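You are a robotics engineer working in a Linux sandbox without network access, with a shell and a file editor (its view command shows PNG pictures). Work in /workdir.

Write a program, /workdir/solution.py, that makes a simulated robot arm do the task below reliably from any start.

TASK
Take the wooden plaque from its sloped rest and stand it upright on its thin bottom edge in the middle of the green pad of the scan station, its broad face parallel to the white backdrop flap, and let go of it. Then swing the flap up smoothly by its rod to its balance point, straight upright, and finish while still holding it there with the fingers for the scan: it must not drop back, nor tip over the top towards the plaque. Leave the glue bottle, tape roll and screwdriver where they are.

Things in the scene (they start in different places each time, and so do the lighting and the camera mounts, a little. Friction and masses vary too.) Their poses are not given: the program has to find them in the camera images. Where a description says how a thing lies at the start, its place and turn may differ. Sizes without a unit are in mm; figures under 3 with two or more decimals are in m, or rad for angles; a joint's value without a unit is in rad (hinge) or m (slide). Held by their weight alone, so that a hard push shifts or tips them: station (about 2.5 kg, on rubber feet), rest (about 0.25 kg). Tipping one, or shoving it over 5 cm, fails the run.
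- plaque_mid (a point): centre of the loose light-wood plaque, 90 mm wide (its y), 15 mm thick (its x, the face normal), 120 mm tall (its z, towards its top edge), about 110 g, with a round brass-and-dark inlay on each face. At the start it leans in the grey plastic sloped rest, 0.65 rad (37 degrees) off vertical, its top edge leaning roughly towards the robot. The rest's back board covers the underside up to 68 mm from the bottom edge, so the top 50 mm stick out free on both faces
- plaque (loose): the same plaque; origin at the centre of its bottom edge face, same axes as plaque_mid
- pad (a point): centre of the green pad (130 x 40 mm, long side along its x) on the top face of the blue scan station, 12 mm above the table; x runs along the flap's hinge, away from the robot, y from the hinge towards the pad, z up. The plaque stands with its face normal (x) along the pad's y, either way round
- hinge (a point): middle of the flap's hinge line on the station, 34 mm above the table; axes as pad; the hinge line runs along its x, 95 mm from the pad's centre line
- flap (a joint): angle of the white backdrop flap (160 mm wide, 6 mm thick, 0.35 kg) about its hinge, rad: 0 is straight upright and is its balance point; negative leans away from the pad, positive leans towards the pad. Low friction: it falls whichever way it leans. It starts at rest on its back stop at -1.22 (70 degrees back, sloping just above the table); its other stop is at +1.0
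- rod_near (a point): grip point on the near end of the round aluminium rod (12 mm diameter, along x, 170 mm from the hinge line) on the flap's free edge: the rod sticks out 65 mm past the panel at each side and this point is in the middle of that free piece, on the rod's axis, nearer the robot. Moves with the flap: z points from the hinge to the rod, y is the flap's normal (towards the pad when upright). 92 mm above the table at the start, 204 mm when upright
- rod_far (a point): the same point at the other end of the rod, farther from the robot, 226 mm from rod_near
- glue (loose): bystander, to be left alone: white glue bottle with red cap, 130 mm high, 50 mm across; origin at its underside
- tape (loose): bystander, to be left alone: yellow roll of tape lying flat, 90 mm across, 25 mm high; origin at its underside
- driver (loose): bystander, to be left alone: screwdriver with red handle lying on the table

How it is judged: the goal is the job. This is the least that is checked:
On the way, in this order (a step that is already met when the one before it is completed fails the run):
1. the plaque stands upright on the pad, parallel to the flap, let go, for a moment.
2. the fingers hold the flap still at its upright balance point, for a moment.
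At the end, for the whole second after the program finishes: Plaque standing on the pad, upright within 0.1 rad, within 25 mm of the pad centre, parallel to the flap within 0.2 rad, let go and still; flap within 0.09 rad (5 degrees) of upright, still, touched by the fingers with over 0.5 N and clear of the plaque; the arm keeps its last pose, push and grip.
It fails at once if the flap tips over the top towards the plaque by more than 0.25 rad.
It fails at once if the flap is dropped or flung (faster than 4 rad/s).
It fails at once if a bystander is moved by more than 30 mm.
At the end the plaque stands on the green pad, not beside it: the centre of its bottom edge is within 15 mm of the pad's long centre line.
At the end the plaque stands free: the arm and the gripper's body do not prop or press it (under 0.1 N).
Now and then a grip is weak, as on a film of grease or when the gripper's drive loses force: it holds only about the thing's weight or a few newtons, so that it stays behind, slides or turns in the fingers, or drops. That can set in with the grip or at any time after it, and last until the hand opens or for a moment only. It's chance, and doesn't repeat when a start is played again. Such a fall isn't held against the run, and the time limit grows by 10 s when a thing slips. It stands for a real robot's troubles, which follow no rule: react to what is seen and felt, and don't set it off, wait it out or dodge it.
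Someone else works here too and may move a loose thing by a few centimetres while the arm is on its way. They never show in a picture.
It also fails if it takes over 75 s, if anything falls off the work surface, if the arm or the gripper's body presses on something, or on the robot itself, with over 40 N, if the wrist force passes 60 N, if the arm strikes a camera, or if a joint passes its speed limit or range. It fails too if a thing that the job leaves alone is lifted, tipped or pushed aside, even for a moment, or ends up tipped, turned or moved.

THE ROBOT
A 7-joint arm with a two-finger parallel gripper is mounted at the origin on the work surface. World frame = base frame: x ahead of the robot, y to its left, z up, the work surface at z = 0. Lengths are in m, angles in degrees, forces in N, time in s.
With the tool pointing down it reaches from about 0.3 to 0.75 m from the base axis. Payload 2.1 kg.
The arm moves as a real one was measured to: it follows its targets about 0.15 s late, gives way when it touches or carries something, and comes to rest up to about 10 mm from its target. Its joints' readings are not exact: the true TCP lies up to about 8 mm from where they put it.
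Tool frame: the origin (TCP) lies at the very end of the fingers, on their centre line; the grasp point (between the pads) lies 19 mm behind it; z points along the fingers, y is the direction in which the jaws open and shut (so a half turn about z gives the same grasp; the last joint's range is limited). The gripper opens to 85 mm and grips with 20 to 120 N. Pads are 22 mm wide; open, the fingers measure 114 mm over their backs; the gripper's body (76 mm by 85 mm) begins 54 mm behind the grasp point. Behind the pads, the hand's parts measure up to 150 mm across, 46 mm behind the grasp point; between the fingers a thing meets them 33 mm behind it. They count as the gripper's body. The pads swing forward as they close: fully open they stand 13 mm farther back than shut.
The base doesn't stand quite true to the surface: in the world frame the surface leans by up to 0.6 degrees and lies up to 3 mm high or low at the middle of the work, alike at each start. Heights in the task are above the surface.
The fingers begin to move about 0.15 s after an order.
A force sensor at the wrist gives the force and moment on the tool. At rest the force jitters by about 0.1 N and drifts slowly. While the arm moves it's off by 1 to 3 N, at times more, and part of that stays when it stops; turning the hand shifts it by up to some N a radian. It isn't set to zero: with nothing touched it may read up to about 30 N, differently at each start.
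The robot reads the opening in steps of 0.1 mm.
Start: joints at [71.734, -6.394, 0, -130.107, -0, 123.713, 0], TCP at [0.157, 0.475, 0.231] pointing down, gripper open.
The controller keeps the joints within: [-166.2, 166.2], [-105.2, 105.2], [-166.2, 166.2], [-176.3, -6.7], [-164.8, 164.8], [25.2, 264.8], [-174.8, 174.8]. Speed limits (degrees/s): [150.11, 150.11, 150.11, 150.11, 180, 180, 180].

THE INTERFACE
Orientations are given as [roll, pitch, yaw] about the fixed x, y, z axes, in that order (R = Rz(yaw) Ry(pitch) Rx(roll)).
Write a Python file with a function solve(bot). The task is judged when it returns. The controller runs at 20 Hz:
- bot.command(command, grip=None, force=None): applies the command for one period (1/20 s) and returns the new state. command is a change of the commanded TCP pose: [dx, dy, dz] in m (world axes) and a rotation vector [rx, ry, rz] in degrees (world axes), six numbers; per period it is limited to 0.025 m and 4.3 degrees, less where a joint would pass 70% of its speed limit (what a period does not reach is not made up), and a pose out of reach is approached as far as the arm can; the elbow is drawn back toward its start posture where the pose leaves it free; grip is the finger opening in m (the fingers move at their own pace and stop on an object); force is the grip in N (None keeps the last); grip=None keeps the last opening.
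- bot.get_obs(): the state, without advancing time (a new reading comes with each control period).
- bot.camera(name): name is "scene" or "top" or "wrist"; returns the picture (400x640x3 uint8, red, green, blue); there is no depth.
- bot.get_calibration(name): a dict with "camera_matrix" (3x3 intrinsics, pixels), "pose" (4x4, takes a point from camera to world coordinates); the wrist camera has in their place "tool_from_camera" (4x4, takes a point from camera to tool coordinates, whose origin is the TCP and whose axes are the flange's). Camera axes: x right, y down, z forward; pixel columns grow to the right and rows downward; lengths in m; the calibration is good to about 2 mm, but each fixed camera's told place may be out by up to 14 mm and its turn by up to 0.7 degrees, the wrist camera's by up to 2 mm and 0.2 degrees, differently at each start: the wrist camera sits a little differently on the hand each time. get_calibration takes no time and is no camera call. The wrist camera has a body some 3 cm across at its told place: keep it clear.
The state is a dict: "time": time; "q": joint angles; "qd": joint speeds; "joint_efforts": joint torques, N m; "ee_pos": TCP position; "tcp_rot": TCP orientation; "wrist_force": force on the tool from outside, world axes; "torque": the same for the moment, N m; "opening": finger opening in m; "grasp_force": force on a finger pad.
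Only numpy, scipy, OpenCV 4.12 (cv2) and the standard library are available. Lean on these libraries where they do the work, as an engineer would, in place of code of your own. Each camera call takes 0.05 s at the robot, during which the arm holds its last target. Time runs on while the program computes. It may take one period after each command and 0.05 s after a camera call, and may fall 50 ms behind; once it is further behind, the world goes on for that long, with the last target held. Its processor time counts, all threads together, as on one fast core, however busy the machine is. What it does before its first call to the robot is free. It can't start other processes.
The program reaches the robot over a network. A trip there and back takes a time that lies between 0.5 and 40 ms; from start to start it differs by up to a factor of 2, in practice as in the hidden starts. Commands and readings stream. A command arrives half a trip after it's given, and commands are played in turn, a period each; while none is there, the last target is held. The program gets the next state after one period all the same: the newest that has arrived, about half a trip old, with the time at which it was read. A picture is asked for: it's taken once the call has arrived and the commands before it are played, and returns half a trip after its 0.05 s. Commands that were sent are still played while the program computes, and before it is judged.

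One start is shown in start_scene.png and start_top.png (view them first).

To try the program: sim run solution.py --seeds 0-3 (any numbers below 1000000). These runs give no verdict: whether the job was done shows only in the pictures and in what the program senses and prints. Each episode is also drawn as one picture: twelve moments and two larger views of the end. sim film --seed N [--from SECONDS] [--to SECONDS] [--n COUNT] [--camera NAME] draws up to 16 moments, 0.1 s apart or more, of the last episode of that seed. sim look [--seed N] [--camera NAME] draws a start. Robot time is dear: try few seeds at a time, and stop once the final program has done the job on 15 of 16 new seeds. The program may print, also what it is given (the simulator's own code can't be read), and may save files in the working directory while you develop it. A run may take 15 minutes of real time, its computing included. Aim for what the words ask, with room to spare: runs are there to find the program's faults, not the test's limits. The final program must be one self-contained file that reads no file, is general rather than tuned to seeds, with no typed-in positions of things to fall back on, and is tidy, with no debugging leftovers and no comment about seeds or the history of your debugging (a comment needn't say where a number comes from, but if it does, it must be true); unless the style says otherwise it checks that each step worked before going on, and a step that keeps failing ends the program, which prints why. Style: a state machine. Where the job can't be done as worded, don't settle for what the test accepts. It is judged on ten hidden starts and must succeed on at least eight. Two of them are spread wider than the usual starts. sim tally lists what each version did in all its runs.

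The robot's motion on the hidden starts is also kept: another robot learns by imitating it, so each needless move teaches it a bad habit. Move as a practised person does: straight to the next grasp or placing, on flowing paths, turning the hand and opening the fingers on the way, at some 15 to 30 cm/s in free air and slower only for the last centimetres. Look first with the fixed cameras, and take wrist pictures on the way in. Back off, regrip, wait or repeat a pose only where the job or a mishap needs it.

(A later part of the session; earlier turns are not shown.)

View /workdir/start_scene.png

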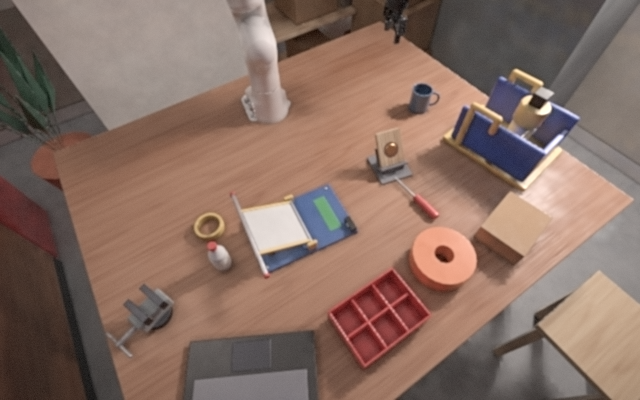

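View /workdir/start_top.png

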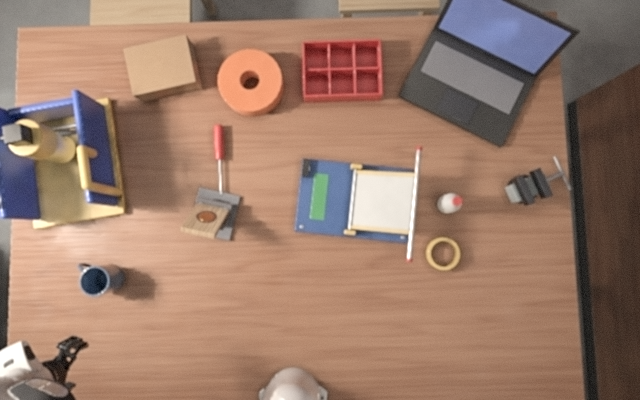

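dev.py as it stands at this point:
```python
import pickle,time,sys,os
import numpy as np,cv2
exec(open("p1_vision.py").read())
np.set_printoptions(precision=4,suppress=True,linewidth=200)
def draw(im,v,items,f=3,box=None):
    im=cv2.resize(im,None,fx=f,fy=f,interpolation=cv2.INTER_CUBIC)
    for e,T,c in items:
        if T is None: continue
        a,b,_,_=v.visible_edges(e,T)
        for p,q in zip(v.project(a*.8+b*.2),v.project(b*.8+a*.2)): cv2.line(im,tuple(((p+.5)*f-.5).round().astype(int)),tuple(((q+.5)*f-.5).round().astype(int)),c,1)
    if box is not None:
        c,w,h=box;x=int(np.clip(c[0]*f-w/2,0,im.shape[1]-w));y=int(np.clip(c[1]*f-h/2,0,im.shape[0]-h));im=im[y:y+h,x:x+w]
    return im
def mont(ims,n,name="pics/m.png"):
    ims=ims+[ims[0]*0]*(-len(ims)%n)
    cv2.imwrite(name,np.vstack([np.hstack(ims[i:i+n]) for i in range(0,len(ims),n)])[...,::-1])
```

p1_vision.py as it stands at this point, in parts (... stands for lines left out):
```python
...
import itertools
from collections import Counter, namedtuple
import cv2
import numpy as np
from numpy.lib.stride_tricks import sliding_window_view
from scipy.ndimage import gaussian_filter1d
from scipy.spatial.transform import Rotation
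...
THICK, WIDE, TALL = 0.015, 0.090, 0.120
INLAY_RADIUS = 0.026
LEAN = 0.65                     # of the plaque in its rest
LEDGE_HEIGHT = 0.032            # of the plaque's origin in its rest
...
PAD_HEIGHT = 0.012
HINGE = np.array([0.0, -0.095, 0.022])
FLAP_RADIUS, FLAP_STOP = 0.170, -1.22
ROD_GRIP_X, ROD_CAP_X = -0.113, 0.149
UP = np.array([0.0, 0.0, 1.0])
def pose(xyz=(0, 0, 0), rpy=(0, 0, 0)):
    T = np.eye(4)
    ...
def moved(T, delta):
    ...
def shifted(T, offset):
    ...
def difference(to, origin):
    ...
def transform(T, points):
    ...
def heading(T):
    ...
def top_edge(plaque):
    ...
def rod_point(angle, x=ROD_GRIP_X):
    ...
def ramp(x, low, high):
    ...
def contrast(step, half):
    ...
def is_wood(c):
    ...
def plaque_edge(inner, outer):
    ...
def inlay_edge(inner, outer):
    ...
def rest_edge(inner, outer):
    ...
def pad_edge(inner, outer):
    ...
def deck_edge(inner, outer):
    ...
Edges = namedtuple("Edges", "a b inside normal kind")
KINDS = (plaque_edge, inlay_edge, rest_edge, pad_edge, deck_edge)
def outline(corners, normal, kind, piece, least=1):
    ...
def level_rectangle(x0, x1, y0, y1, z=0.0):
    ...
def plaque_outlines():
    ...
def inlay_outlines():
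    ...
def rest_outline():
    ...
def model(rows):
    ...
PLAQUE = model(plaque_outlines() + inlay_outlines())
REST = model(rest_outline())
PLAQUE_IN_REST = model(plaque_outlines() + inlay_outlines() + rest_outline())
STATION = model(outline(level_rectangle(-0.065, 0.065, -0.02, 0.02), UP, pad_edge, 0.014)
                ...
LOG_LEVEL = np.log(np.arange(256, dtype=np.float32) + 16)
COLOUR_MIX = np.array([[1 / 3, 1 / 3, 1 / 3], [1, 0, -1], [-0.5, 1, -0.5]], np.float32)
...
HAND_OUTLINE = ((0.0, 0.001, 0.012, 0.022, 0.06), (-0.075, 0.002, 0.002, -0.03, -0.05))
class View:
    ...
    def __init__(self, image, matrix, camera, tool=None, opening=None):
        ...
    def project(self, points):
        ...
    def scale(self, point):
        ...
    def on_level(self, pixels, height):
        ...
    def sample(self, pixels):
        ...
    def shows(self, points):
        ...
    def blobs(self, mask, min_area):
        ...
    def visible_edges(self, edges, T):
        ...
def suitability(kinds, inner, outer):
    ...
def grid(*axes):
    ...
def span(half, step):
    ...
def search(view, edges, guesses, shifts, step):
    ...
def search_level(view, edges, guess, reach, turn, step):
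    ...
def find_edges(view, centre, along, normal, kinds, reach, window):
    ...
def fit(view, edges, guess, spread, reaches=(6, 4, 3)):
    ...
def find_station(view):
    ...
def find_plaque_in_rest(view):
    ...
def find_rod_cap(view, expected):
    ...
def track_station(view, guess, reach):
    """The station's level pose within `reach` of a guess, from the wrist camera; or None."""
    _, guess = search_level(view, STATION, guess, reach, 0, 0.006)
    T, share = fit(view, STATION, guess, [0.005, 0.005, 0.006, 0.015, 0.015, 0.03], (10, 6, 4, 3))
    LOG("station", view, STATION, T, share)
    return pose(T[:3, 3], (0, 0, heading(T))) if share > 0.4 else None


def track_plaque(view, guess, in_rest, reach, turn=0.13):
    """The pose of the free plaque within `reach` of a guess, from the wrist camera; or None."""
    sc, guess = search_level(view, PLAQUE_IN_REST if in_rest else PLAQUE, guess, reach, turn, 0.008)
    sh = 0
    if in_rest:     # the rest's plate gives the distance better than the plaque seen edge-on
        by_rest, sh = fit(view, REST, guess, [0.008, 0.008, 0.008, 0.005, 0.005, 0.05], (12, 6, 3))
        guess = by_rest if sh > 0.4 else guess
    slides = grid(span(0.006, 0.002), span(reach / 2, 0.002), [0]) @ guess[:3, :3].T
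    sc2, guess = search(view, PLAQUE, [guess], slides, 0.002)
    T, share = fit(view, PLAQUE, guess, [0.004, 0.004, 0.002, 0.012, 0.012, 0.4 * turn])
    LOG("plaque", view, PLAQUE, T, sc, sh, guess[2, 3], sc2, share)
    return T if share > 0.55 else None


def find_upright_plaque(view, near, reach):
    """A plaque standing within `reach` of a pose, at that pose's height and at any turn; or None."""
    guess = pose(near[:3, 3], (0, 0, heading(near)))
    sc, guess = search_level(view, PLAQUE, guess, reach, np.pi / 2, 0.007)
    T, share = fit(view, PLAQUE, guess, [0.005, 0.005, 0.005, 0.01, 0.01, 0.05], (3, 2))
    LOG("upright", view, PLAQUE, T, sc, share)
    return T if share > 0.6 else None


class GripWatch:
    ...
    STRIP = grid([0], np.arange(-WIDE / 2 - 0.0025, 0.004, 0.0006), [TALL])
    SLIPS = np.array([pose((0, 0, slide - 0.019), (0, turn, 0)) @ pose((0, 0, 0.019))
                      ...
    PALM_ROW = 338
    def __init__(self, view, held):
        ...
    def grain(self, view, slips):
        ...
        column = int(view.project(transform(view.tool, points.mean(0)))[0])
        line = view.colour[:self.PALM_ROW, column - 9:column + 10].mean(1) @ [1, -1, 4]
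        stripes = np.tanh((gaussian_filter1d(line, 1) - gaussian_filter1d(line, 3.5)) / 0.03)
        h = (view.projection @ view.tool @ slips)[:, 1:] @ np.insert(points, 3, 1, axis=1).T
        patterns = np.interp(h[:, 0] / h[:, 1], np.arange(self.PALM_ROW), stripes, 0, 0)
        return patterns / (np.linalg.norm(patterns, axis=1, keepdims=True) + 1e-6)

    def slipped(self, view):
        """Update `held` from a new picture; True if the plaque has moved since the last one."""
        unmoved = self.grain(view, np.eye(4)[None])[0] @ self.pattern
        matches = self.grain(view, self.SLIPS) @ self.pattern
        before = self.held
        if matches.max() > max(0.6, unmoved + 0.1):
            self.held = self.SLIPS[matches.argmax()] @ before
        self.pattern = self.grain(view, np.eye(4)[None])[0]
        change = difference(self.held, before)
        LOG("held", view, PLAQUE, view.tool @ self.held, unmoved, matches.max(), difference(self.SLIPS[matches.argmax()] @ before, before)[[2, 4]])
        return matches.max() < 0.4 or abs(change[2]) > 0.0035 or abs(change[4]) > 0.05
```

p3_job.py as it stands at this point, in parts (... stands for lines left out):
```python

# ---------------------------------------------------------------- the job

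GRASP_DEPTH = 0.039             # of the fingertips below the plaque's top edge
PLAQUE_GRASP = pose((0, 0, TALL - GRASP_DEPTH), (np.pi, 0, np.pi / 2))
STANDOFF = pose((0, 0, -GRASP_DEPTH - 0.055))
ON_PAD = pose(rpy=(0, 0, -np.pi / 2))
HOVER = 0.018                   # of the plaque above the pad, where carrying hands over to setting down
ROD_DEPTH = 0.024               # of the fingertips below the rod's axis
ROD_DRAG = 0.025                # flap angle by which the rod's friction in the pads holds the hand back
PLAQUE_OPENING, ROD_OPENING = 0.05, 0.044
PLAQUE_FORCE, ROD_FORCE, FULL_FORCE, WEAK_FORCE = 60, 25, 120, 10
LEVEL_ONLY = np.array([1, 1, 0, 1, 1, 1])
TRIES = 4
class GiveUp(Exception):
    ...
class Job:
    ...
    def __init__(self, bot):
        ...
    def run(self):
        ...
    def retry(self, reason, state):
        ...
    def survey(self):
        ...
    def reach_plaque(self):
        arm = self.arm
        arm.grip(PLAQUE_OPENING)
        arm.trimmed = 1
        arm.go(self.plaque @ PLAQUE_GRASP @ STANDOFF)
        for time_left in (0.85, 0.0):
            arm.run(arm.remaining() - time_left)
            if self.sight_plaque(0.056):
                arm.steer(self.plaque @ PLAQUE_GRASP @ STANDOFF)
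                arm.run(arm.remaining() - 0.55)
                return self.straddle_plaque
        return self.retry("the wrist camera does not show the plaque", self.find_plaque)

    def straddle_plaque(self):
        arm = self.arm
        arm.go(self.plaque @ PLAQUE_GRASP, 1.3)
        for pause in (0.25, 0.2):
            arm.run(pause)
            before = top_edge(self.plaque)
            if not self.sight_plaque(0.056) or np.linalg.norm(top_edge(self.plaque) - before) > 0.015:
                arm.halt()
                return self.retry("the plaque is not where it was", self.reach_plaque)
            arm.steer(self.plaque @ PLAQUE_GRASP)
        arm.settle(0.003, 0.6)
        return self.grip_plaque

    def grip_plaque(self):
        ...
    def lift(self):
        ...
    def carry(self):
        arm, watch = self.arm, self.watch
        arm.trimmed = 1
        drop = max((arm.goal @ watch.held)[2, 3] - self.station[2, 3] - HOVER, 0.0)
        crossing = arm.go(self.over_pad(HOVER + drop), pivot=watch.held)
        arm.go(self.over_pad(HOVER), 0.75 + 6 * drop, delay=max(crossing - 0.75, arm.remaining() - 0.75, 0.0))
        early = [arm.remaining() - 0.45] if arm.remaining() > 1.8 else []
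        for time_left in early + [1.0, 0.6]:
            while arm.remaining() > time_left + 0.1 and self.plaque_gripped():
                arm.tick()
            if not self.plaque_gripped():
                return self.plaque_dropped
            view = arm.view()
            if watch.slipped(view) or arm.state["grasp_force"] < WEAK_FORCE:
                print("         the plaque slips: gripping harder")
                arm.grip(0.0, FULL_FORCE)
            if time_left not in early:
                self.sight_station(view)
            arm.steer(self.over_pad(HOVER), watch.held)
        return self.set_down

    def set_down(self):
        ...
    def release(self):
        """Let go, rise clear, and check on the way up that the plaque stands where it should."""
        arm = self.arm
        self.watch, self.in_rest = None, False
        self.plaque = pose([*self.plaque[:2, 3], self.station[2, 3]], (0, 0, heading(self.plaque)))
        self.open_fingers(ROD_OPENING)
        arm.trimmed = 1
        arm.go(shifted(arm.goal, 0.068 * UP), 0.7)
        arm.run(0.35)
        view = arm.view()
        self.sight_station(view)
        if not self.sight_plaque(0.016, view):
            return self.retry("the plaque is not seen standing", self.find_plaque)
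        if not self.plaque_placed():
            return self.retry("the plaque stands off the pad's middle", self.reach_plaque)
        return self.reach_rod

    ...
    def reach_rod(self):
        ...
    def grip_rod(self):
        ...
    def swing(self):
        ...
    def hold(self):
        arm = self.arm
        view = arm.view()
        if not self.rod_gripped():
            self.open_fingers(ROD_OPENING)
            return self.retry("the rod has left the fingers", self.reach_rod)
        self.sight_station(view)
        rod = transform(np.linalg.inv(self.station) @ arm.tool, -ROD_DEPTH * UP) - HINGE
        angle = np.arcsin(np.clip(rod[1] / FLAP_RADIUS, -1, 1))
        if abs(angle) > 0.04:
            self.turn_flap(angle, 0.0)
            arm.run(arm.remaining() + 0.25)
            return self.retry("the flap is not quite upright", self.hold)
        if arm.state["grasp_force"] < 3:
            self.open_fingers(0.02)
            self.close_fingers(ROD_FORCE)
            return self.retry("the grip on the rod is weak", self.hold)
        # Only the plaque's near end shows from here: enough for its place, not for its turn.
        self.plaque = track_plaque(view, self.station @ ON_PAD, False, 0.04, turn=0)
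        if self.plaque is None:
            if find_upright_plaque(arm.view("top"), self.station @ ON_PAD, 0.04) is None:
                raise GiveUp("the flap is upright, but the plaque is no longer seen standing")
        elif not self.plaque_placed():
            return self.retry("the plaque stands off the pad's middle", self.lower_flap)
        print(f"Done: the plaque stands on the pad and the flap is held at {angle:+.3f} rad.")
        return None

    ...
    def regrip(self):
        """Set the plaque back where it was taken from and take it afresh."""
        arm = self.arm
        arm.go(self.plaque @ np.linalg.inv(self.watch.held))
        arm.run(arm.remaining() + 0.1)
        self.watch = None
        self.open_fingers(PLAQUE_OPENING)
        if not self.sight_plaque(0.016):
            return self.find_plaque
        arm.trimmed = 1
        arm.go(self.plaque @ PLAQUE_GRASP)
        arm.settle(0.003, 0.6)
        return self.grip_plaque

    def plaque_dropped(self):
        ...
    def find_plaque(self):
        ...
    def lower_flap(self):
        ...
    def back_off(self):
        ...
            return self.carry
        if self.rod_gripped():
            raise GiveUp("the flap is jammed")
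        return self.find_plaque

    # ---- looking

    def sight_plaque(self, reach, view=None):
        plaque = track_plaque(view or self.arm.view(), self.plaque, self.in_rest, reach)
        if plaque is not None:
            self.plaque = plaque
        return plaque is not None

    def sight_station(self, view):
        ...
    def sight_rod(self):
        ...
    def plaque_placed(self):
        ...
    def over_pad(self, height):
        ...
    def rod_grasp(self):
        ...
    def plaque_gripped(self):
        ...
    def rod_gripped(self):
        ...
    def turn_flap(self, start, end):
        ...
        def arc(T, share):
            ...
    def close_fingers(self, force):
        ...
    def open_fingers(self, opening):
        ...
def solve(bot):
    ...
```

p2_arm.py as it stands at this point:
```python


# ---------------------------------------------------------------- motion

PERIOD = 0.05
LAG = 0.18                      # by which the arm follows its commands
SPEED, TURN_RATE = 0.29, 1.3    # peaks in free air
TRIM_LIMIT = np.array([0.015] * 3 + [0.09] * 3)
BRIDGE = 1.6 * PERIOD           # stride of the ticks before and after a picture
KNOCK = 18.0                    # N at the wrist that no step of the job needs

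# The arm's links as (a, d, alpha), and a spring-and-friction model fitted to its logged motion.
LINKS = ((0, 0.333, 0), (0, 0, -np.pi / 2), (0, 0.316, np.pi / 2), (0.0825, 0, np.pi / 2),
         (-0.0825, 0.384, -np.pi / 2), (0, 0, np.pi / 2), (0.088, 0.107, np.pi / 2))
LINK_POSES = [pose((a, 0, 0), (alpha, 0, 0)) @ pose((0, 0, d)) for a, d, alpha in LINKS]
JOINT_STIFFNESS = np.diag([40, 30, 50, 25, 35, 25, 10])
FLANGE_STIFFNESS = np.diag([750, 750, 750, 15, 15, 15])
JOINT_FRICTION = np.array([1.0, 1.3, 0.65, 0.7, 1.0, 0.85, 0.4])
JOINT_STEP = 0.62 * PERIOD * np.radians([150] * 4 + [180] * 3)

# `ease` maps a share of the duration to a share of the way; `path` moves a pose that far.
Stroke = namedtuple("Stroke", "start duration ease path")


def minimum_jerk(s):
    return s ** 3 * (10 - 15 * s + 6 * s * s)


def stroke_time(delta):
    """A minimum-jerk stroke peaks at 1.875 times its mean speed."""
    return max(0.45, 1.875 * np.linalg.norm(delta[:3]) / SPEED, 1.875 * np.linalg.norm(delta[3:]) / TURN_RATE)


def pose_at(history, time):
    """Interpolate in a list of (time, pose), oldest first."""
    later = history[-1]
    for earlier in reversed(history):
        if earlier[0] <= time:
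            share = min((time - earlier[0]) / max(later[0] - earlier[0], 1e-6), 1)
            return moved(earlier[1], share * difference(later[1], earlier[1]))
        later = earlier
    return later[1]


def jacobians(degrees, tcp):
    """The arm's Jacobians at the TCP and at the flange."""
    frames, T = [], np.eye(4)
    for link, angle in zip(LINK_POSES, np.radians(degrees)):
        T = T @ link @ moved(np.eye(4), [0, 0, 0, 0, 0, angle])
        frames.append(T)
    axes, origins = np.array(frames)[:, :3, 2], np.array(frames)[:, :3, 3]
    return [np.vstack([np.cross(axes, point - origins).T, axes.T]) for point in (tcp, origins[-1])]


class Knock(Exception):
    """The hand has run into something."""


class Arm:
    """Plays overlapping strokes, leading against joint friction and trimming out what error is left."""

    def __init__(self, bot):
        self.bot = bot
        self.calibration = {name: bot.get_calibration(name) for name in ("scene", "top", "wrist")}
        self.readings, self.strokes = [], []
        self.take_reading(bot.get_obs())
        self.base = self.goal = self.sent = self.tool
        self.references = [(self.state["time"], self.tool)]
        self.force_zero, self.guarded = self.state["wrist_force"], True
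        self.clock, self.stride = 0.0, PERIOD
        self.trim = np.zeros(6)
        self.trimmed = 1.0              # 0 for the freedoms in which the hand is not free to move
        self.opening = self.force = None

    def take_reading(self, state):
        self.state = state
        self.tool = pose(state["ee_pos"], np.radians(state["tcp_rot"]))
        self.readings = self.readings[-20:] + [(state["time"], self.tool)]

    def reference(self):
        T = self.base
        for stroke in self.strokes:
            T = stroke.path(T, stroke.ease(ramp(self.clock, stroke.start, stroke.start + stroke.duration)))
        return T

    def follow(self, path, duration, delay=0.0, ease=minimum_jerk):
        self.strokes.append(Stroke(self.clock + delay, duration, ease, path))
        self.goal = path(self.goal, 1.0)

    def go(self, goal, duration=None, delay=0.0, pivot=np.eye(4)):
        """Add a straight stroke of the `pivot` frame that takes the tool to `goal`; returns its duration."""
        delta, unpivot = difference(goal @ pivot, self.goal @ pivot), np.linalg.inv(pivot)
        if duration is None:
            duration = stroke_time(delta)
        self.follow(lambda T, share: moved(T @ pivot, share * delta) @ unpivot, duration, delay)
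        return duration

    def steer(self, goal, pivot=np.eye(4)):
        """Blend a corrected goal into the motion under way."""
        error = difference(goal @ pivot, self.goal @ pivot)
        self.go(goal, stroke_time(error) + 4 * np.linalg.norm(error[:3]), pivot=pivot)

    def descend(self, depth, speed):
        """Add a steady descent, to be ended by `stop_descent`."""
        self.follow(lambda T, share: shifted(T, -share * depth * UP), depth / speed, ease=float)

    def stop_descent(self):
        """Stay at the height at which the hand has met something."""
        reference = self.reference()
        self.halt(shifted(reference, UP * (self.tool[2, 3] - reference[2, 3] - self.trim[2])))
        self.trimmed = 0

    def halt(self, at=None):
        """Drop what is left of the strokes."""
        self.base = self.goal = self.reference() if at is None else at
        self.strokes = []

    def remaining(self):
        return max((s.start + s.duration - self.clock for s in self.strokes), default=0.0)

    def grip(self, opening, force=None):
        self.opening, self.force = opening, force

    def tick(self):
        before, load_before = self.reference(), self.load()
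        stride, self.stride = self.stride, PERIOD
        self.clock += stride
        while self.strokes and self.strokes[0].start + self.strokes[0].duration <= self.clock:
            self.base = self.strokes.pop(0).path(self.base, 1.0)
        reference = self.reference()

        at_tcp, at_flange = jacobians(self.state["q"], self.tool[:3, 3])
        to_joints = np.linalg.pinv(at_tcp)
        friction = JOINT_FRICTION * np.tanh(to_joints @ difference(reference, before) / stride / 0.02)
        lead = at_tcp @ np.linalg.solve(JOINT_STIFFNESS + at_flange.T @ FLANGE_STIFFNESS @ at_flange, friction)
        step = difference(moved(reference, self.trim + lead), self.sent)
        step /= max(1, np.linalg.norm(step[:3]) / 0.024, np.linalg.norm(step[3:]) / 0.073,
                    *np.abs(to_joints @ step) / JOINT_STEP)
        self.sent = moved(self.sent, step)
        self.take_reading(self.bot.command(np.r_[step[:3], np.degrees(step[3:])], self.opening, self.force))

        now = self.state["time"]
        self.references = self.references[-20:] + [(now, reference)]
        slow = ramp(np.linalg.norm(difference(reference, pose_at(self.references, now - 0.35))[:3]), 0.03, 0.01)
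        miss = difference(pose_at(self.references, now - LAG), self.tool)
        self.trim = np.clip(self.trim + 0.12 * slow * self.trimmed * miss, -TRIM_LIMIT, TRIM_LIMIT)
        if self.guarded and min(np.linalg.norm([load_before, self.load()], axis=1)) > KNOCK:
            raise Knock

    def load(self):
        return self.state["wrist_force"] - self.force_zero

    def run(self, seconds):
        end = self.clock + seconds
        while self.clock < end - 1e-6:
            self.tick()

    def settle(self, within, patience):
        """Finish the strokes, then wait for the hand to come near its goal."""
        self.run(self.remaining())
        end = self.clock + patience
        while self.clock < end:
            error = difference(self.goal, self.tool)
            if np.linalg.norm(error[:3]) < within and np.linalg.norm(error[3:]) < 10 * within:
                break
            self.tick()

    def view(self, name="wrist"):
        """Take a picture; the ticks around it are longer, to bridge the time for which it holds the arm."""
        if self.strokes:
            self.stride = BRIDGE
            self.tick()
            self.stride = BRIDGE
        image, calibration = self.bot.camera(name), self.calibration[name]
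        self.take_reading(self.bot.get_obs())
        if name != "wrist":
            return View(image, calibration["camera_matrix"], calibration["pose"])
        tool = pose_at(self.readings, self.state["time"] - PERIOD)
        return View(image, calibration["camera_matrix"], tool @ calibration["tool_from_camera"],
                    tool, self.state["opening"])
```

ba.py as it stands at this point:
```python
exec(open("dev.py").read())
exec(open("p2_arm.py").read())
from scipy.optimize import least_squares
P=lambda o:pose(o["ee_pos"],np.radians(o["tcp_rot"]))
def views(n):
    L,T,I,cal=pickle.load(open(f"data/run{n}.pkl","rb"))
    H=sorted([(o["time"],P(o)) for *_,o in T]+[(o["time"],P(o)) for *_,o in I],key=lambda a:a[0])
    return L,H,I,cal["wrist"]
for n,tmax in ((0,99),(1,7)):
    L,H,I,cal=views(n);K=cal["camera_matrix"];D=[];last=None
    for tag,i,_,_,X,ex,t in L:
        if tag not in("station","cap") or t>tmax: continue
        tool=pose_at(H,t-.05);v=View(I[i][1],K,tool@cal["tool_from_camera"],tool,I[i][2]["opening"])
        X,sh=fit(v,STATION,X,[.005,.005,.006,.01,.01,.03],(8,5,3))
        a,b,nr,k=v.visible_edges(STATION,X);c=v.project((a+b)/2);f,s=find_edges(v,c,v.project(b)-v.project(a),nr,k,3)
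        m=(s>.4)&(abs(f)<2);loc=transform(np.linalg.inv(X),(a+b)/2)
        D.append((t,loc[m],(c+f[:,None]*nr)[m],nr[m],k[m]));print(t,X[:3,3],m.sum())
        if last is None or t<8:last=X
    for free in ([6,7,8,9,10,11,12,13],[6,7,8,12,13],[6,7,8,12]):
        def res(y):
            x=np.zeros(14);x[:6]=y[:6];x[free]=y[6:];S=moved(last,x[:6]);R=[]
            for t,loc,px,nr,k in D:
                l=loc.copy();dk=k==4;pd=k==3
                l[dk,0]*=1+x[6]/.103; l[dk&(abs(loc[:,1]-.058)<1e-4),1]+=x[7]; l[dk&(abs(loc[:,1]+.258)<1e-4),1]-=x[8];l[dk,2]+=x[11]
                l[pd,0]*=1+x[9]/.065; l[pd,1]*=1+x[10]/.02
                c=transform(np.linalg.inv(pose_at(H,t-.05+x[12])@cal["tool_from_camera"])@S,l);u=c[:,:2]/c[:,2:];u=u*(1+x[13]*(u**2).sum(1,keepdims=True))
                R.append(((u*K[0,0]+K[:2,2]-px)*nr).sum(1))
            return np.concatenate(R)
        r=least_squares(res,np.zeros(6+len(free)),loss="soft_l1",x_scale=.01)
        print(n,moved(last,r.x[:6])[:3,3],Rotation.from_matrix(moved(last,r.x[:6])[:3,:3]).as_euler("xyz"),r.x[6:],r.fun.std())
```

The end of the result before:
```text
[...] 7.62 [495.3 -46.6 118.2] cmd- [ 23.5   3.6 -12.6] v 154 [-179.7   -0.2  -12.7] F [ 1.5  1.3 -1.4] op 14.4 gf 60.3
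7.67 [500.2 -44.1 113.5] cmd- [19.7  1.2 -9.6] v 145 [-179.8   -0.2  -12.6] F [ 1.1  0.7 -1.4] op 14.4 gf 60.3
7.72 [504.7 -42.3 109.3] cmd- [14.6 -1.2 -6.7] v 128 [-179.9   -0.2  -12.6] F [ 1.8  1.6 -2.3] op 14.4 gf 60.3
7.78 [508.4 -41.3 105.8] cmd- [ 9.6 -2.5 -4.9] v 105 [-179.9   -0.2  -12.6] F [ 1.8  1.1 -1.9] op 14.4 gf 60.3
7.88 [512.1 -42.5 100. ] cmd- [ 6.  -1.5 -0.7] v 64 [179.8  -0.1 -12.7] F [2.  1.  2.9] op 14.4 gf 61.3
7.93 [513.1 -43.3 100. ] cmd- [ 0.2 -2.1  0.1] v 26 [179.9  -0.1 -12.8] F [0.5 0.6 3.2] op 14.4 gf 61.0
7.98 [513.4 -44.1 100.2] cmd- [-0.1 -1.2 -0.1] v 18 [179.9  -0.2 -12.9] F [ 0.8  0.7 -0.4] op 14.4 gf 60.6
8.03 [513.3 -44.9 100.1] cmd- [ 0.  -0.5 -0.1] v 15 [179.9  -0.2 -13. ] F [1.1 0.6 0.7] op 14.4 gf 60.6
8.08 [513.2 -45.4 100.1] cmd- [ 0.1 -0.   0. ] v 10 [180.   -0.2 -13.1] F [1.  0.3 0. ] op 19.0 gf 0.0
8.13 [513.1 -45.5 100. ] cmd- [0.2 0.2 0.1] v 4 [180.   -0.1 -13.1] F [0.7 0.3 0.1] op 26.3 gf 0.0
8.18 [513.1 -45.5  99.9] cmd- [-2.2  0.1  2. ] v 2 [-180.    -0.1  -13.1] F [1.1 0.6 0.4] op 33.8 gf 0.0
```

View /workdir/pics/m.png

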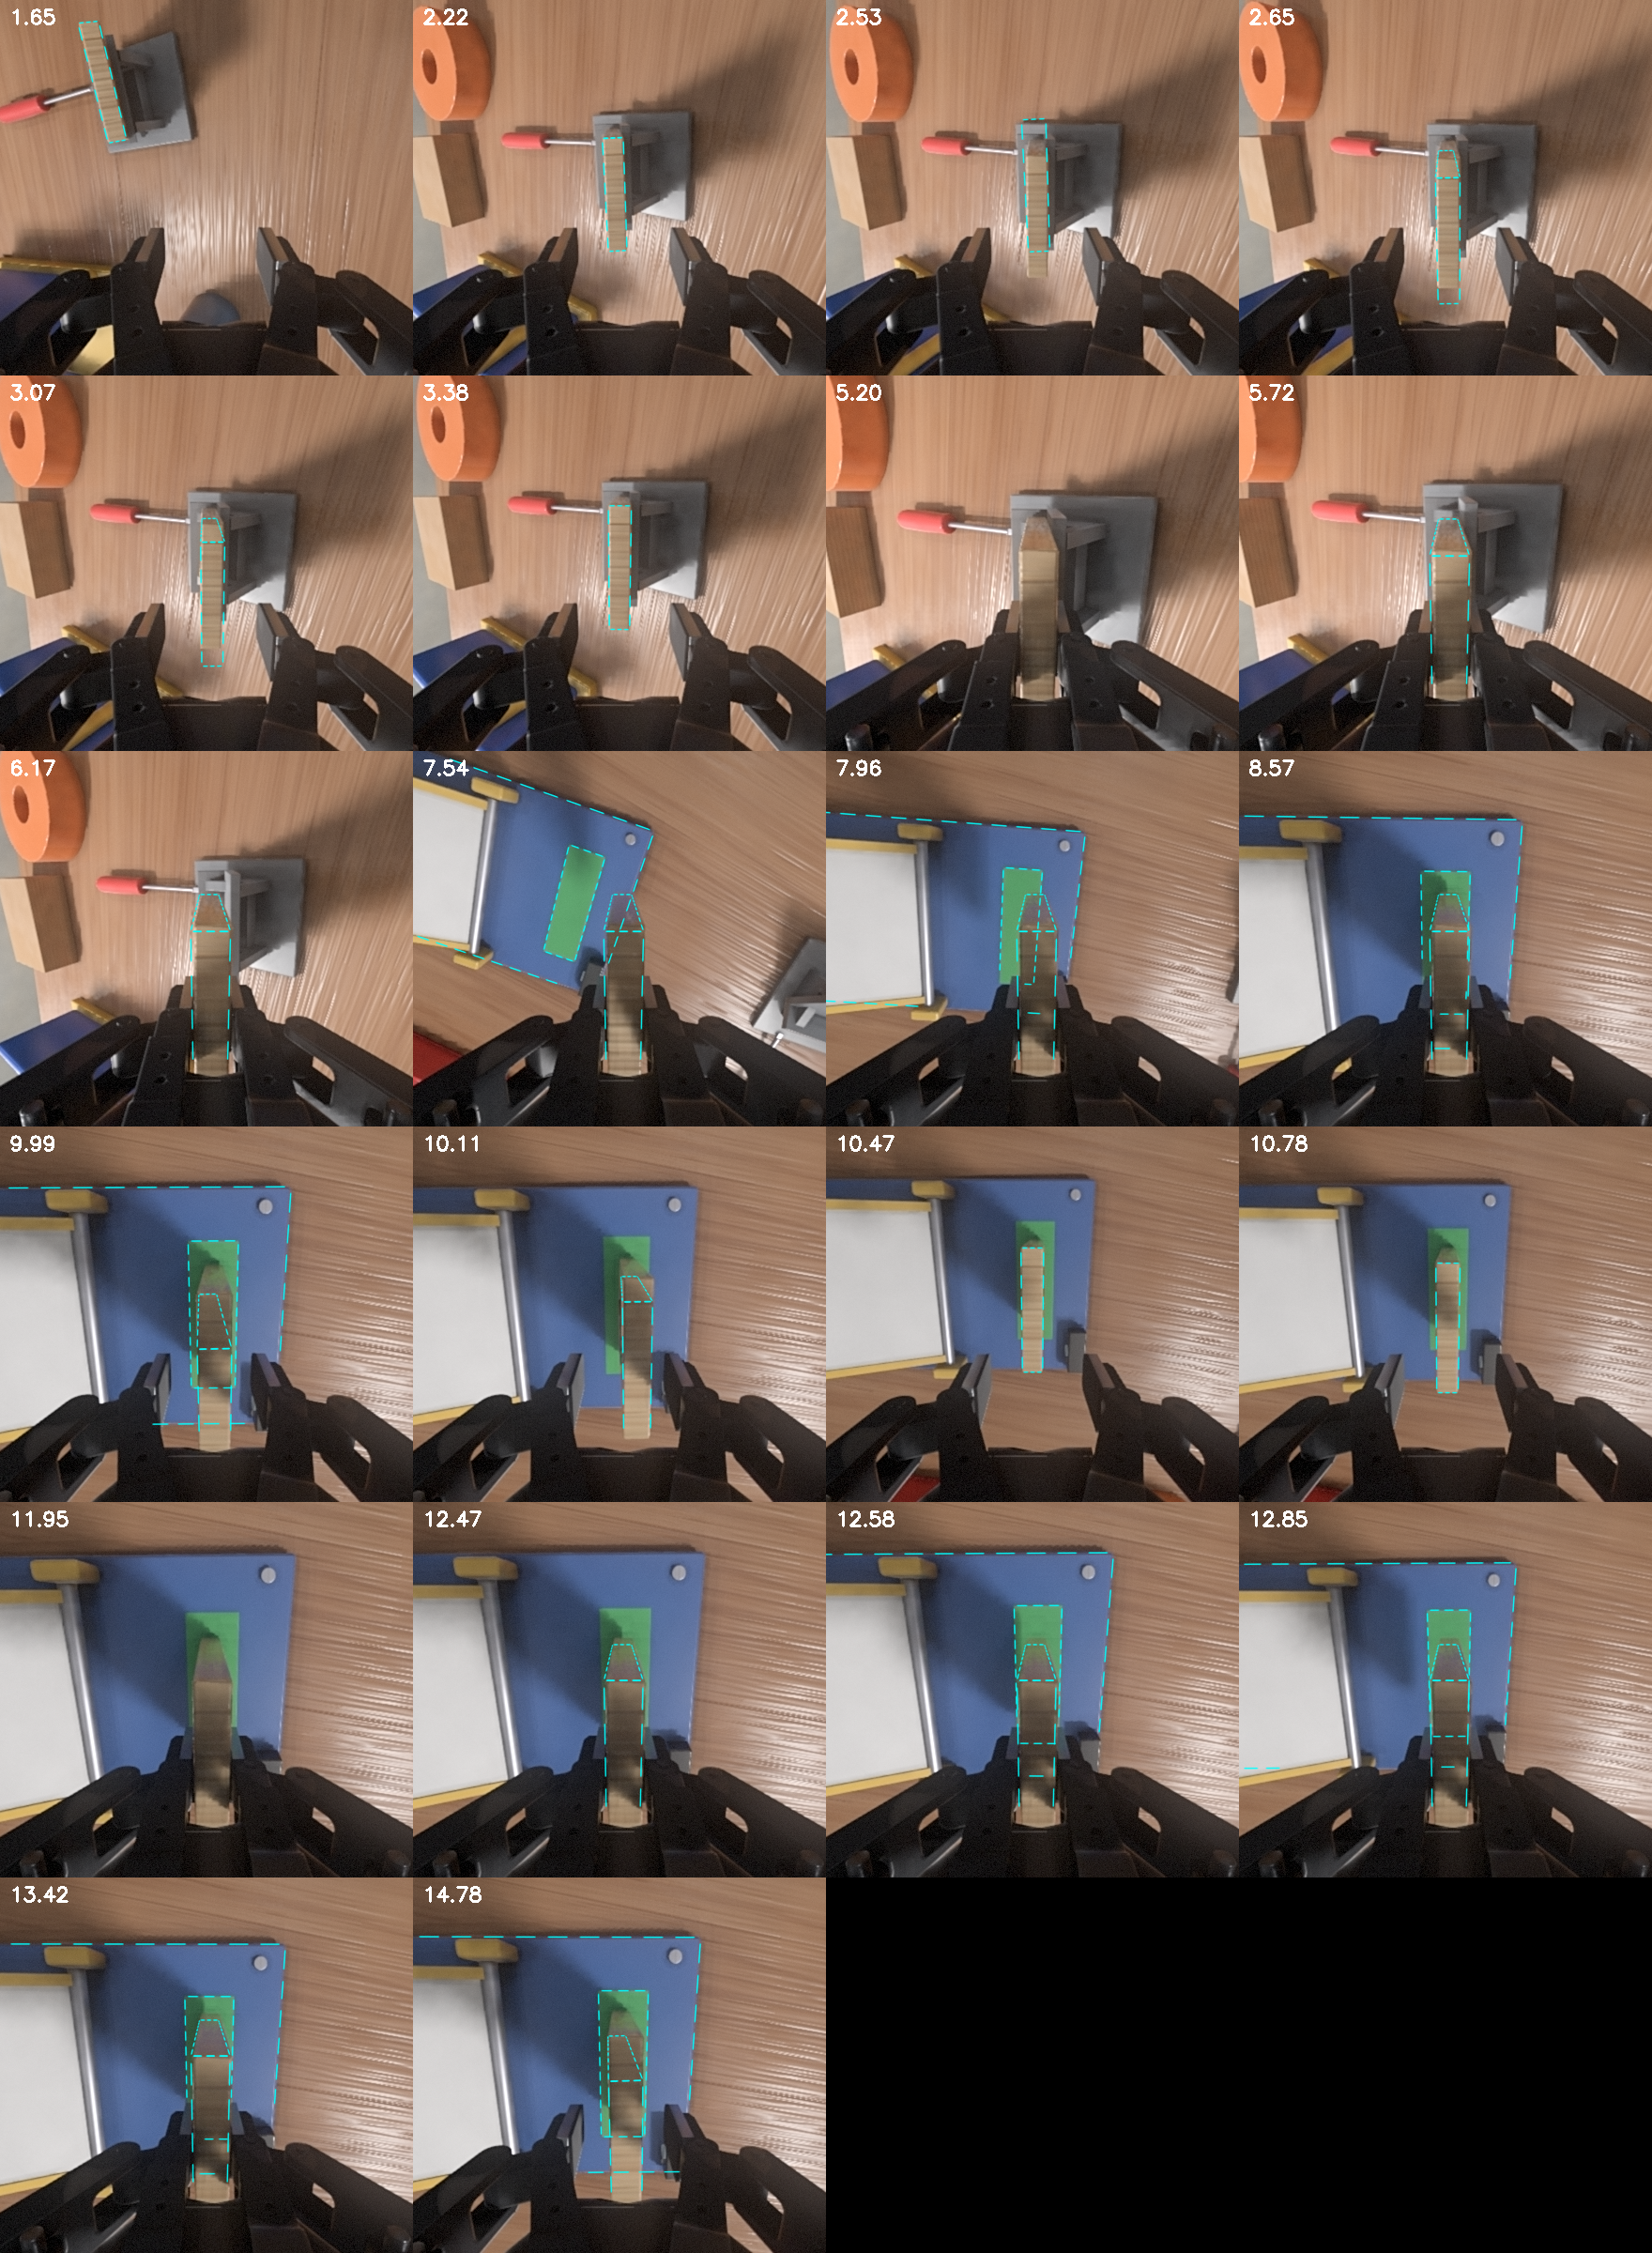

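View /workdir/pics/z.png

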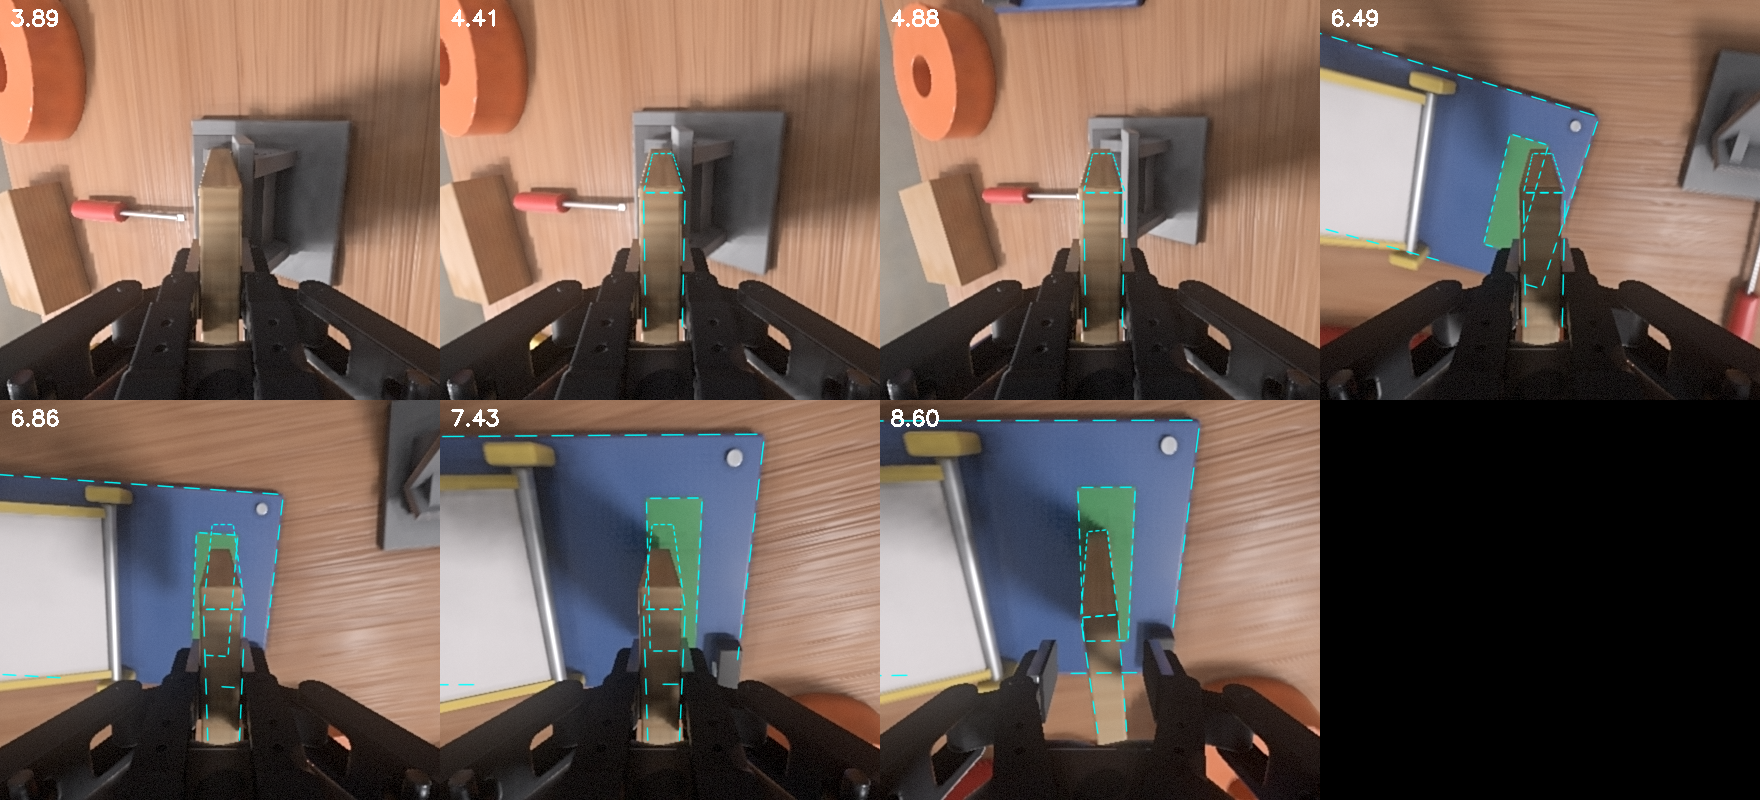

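```bash
cd /workdir; python3 - <<'E'
def rep(s,a,b):
    assert a in s,a
    return s.replace(a,b)
s=open("p1_vision.py").read()
a=s.index("def track_plaque");b=s.index("def find_upright_plaque")
s=s[:a]+'''def fit_plaque(view, guess, turn=0.05):
    """Refine a close guess of the plaque's pose; returns it and the share of edges that agree."""
    return fit(view, PLAQUE, guess, [0.004, 0.004, 0.002, 0.012, 0.012, turn])


def track_plaque(view, guess, in_rest, turn=0.13):
    """The pose of the free plaque within some centimetres of a guess, from the wrist camera; or None."""
    fits = [fit_plaque(view, guess, 0.4 * turn)]
    if fits[0][1] < 0.93:
        _, guess = search_level(view, PLAQUE_IN_REST if in_rest else PLAQUE, guess, 0.056, turn, 0.008)
        if in_rest:     # the rest's plate gives the distance better than the plaque seen edge-on
            by_rest, share = fit(view, REST, guess, [0.008, 0.008, 0.008, 0.005, 0.005, 0.05], (12, 6, 3))
            guess = by_rest if share > 0.4 else guess
        fits += [fit_plaque(view, guess @ pose((0, y, 0)), 0.4 * turn) for y in (0, -0.007, 0.007)]
    T, share = max(fits, key=lambda item: item[1])
    LOG("plaque", view, PLAQUE, T, [f[1] for f in fits])
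    return T if share > 0.6 else None


'''+s[b:]
a=s.index("    def slipped")
s=s[:a]+'''    def slipped(self, view):
        """Update `held` from a new picture; True if the plaque has moved since the last one."""
        matches = self.grain(view, self.SLIPS) @ self.pattern
        unmoved = self.grain(view, np.eye(4)[None])[0] @ self.pattern
        candidate = self.SLIPS[matches.argmax()] @ self.held
        change = difference(candidate, self.held)
        # A shadow passing over the grain can mimic a slip, so the outline has to agree too.
        stay, move = (search(view, PLAQUE, [view.tool @ T], np.zeros((1, 3)), 0.003)[0] for T in (self.held, candidate))
        LOG("held", view, PLAQUE, view.tool @ candidate, unmoved, matches.max(), change[[2, 4]], stay, move)
        has_moved = matches.max() > max(0.55, unmoved + 0.15) and move > stay - 0.02
        if has_moved:
            self.held = candidate
        self.pattern = self.grain(view, np.eye(4)[None])[0]
        return has_moved and (abs(change[2]) > 0.0035 or abs(change[4]) > 0.05)
'''
open("p1_vision.py","w").write(s)
s=open("p3_job.py").read()
s=s.replace("sight_plaque(0.056)","sight_plaque()").replace("sight_plaque(0.016)","sight_plaque()")
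s=rep(s,'''reach, view=None):
        plaque = track_plaque(view or self.arm.view(), self.plaque, self.in_rest, reach)''','''):
        plaque = track_plaque(self.arm.view(), self.plaque, self.in_rest)''').replace("sight_plaque(self, )","sight_plaque(self)")
s=rep(s,"False, 0.04, turn=0)","False, turn=0)")
s=rep(s,'''        if not self.sight_plaque(0.016, view):
''','''        self.plaque, share = fit_plaque(view, self.plaque)
        print("release share", share)
        if share < 0.45:
''')
s=rep(s,'''            if self.sight_plaque():
''','''            if self.sight_plaque():
                if not self.in_rest and self.plaque_placed():
                    return self.reach_rod
''')
s=rep(s,'''            arm.steer(self.over_pad(HOVER), watch.held)
        return''','''            correction = arm.steer(self.over_pad(HOVER), watch.held)
        if correction > 0.012:
            arm.run(0.35)
        return''')
s=rep(s,"HOVER = 0.018","HOVER = 0.020")
open("p3_job.py","w").write(s)
s=open("p2_arm.py").read()
s=rep(s,'''under way."""
        error = difference(goal @ pivot, self.goal @ pivot)
        self.go(goal, stroke_time(error) + 4 * np.linalg.norm(error[:3]), pivot=pivot)''','''under way; returns the length of the correction."""
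        error = difference(goal @ pivot, self.goal @ pivot)
        length = np.linalg.norm(error[:3])
        self.go(goal, stroke_time(error) + 4 * length, pivot=pivot)
        return length''')
open("p2_arm.py","w").write(s)
E
cat > t14.py <<'E'
exec(open("ba.py").read().split("for n,tmax")[0])
np.set_printoptions(precision=2);G=pose((0, 0, TALL - .039), (np.pi, 0, np.pi / 2))
rng=np.random.default_rng(1);last=[]
def LOG(tag,v,e,T,*a): last[:]=a
for n in sys.argv[1:]:
    L,H,I,cal=views(n);K=cal["camera_matrix"];V=lambda i,t:View(I[i][1],K,pose_at(H,t-.05)@cal["tool_from_camera"],pose_at(H,t-.05),I[i][2]["opening"])
    ih=[x for x in L if x[0]=="held"];pl=[x for x in L if x[0]=="plaque" and x[6]<ih[0][6]];truth=pl[-1][4];o=[];tm=0
    for tag,i,_,_,X,ex,t in pl:
        v=V(i,t);e=[]
        for k in range(6):
            g=moved(truth,[*rng.uniform(-.035,.035,2),.032-truth[2,3],0,0,rng.uniform(-.06,.06)]) if k else truth
            t0=time.process_time();T=track_plaque(v,g,True);tm=max(tm,time.process_time()-t0)
            e.append("--" if T is None else "%.0f"%(1e3*np.linalg.norm(top_edge(T)-top_edge(truth))))
        o.append(",".join(e))
    i0=ih[0][1]-1;t=I[i0][2]["time"];w=GripWatch(V(i0,t),np.linalg.inv(pose_at(H,ih[0][6]-.05))@ih[0][4]);s=[]
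    for tag,i,_,_,X,ex,t in ih:
        if t>9:break
        if w.slipped(V(i,t)) or last[0]<.65: s.append(np.r_[last[0],last[1],last[2]*[1e3,1],last[3:]])
    print(n," | ".join(o),"%.0fms"%(tm*1e3),s)
E
python3 t14.py $(seq 4 23)
```

```text
4 3,3,3,3,3,3 | 0,1,1,1,1,1 | 1,1,1,1,1,1 34ms [array([0.56, 0.66, 1.  , 0.  , 0.67, 0.7 ])]
5 6,6,6,6,6,6 | 0,7,7,7,7,7 | 1,0,0,0,0,0 36ms []
6 --,--,--,--,--,-- | 1,1,1,1,1,1 | 0,0,0,0,0,0 41ms [array([0.63, 0.68, 1.  , 0.  , 0.52, 0.53]), array([ 0.55,  0.56, -0.05,  0.01,  0.59,  0.64]), array([0.55, 0.55, 0.  , 0.  , 0.78, 0.78])]
7 5,4,11,4,4,4 | 1,1,1,1,1,1 | 0,0,1,0,0,0 37ms []
8 4,4,4,4,4,4 | 1,13,1,2,1,1 | 1,1,1,1,1,1 42ms [array([0.58, 0.64, 1.  , 0.  , 0.61, 0.63]), array([ 0.5 ,  0.67, -1.12,  0.03,  0.79,  0.84])]
9 4,4,4,4,4,4 | 1,2,2,2,3,2 | 1,1,1,1,1,0 24ms []
10 5,5,6,5,6,6 | 1,1,1,1,1,1 | 0,0,6,6,6,6 46ms [array([ 0.64,  0.77, -1.09,  0.03,  0.76,  0.78])]
11 3,--,--,5,5,-- | 2,2,2,2,2,2 | 0,2,0,0,0,10 44ms []
12 3,3,3,3,3,3 | 1,1,1,1,1,14 | 0,0,0,0,0,0 30ms []
13 3,3,3,3,3,3 | 0,1,1,1,1,1 | 1,0,0,9,0,0 38ms [array([ 0.45,  0.58, 18.4 , -0.3 ,  0.64,  0.31])]
14 2,2,2,2,2,2 | 1,1,1,1,1,1 | 1,1,1,1,1,1 | 1,1,1,1,1,1 | 2,2,2,1,2,2 | 0,0,0,0,0,0 40ms []
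15 5,5,5,5,5,5 | 1,1,1,1,1,2 | 1,0,0,0,0,0 31ms [array([0.65, 0.65, 0.  , 0.  , 0.61, 0.61]), array([ 0.38,  0.65,  5.14, -0.22,  0.63,  0.33])]
16 6,6,6,6,6,6 | 1,1,1,1,1,1 | 1,2,1,1,1,1 39ms []
17 6,6,13,6,6,6 | 1,1,1,1,1,1 | 0,1,1,1,1,1 45ms [array([ 0.25,  0.77, -0.09,  0.03,  0.7 ,  0.78]), array([ 0.59,  0.65,  2.06, -0.01,  0.78,  0.72])]
18 8,5,5,5,5,5 | 12,12,12,12,12,12 | 9,9,9,9,9,9 43ms []
19 5,5,5,5,5,5 | 2,3,1,3,3,3 | 1,0,0,0,0,0 38ms [array([ 0.56,  0.77, -2.14,  0.04,  0.81,  0.79])]
20 3,3,3,3,3,3 | 2,2,2,2,2,2 | 0,0,0,2,0,0 37ms []
21 4,4,5,4,4,5 | 1,1,1,1,1,1 | 1,0,0,0,0,0 40ms [array([ 0.34,  0.65, -0.13,  0.03,  0.56,  0.68])]
22 3,3,3,3,3,3 | 1,1,1,1,1,13 | 1,1,1,1,1,1 43ms [array([ 0.06,  0.69, -0.01,  0.05,  0.55,  0.73])]
23 4,3,3,3,3,3 | 1,1,1,1,1,1 | 1,0,0,0,0,0 43ms [array([ 0.34,  0.67, -1.2 ,  0.05,  0.73,  0.83])]
```

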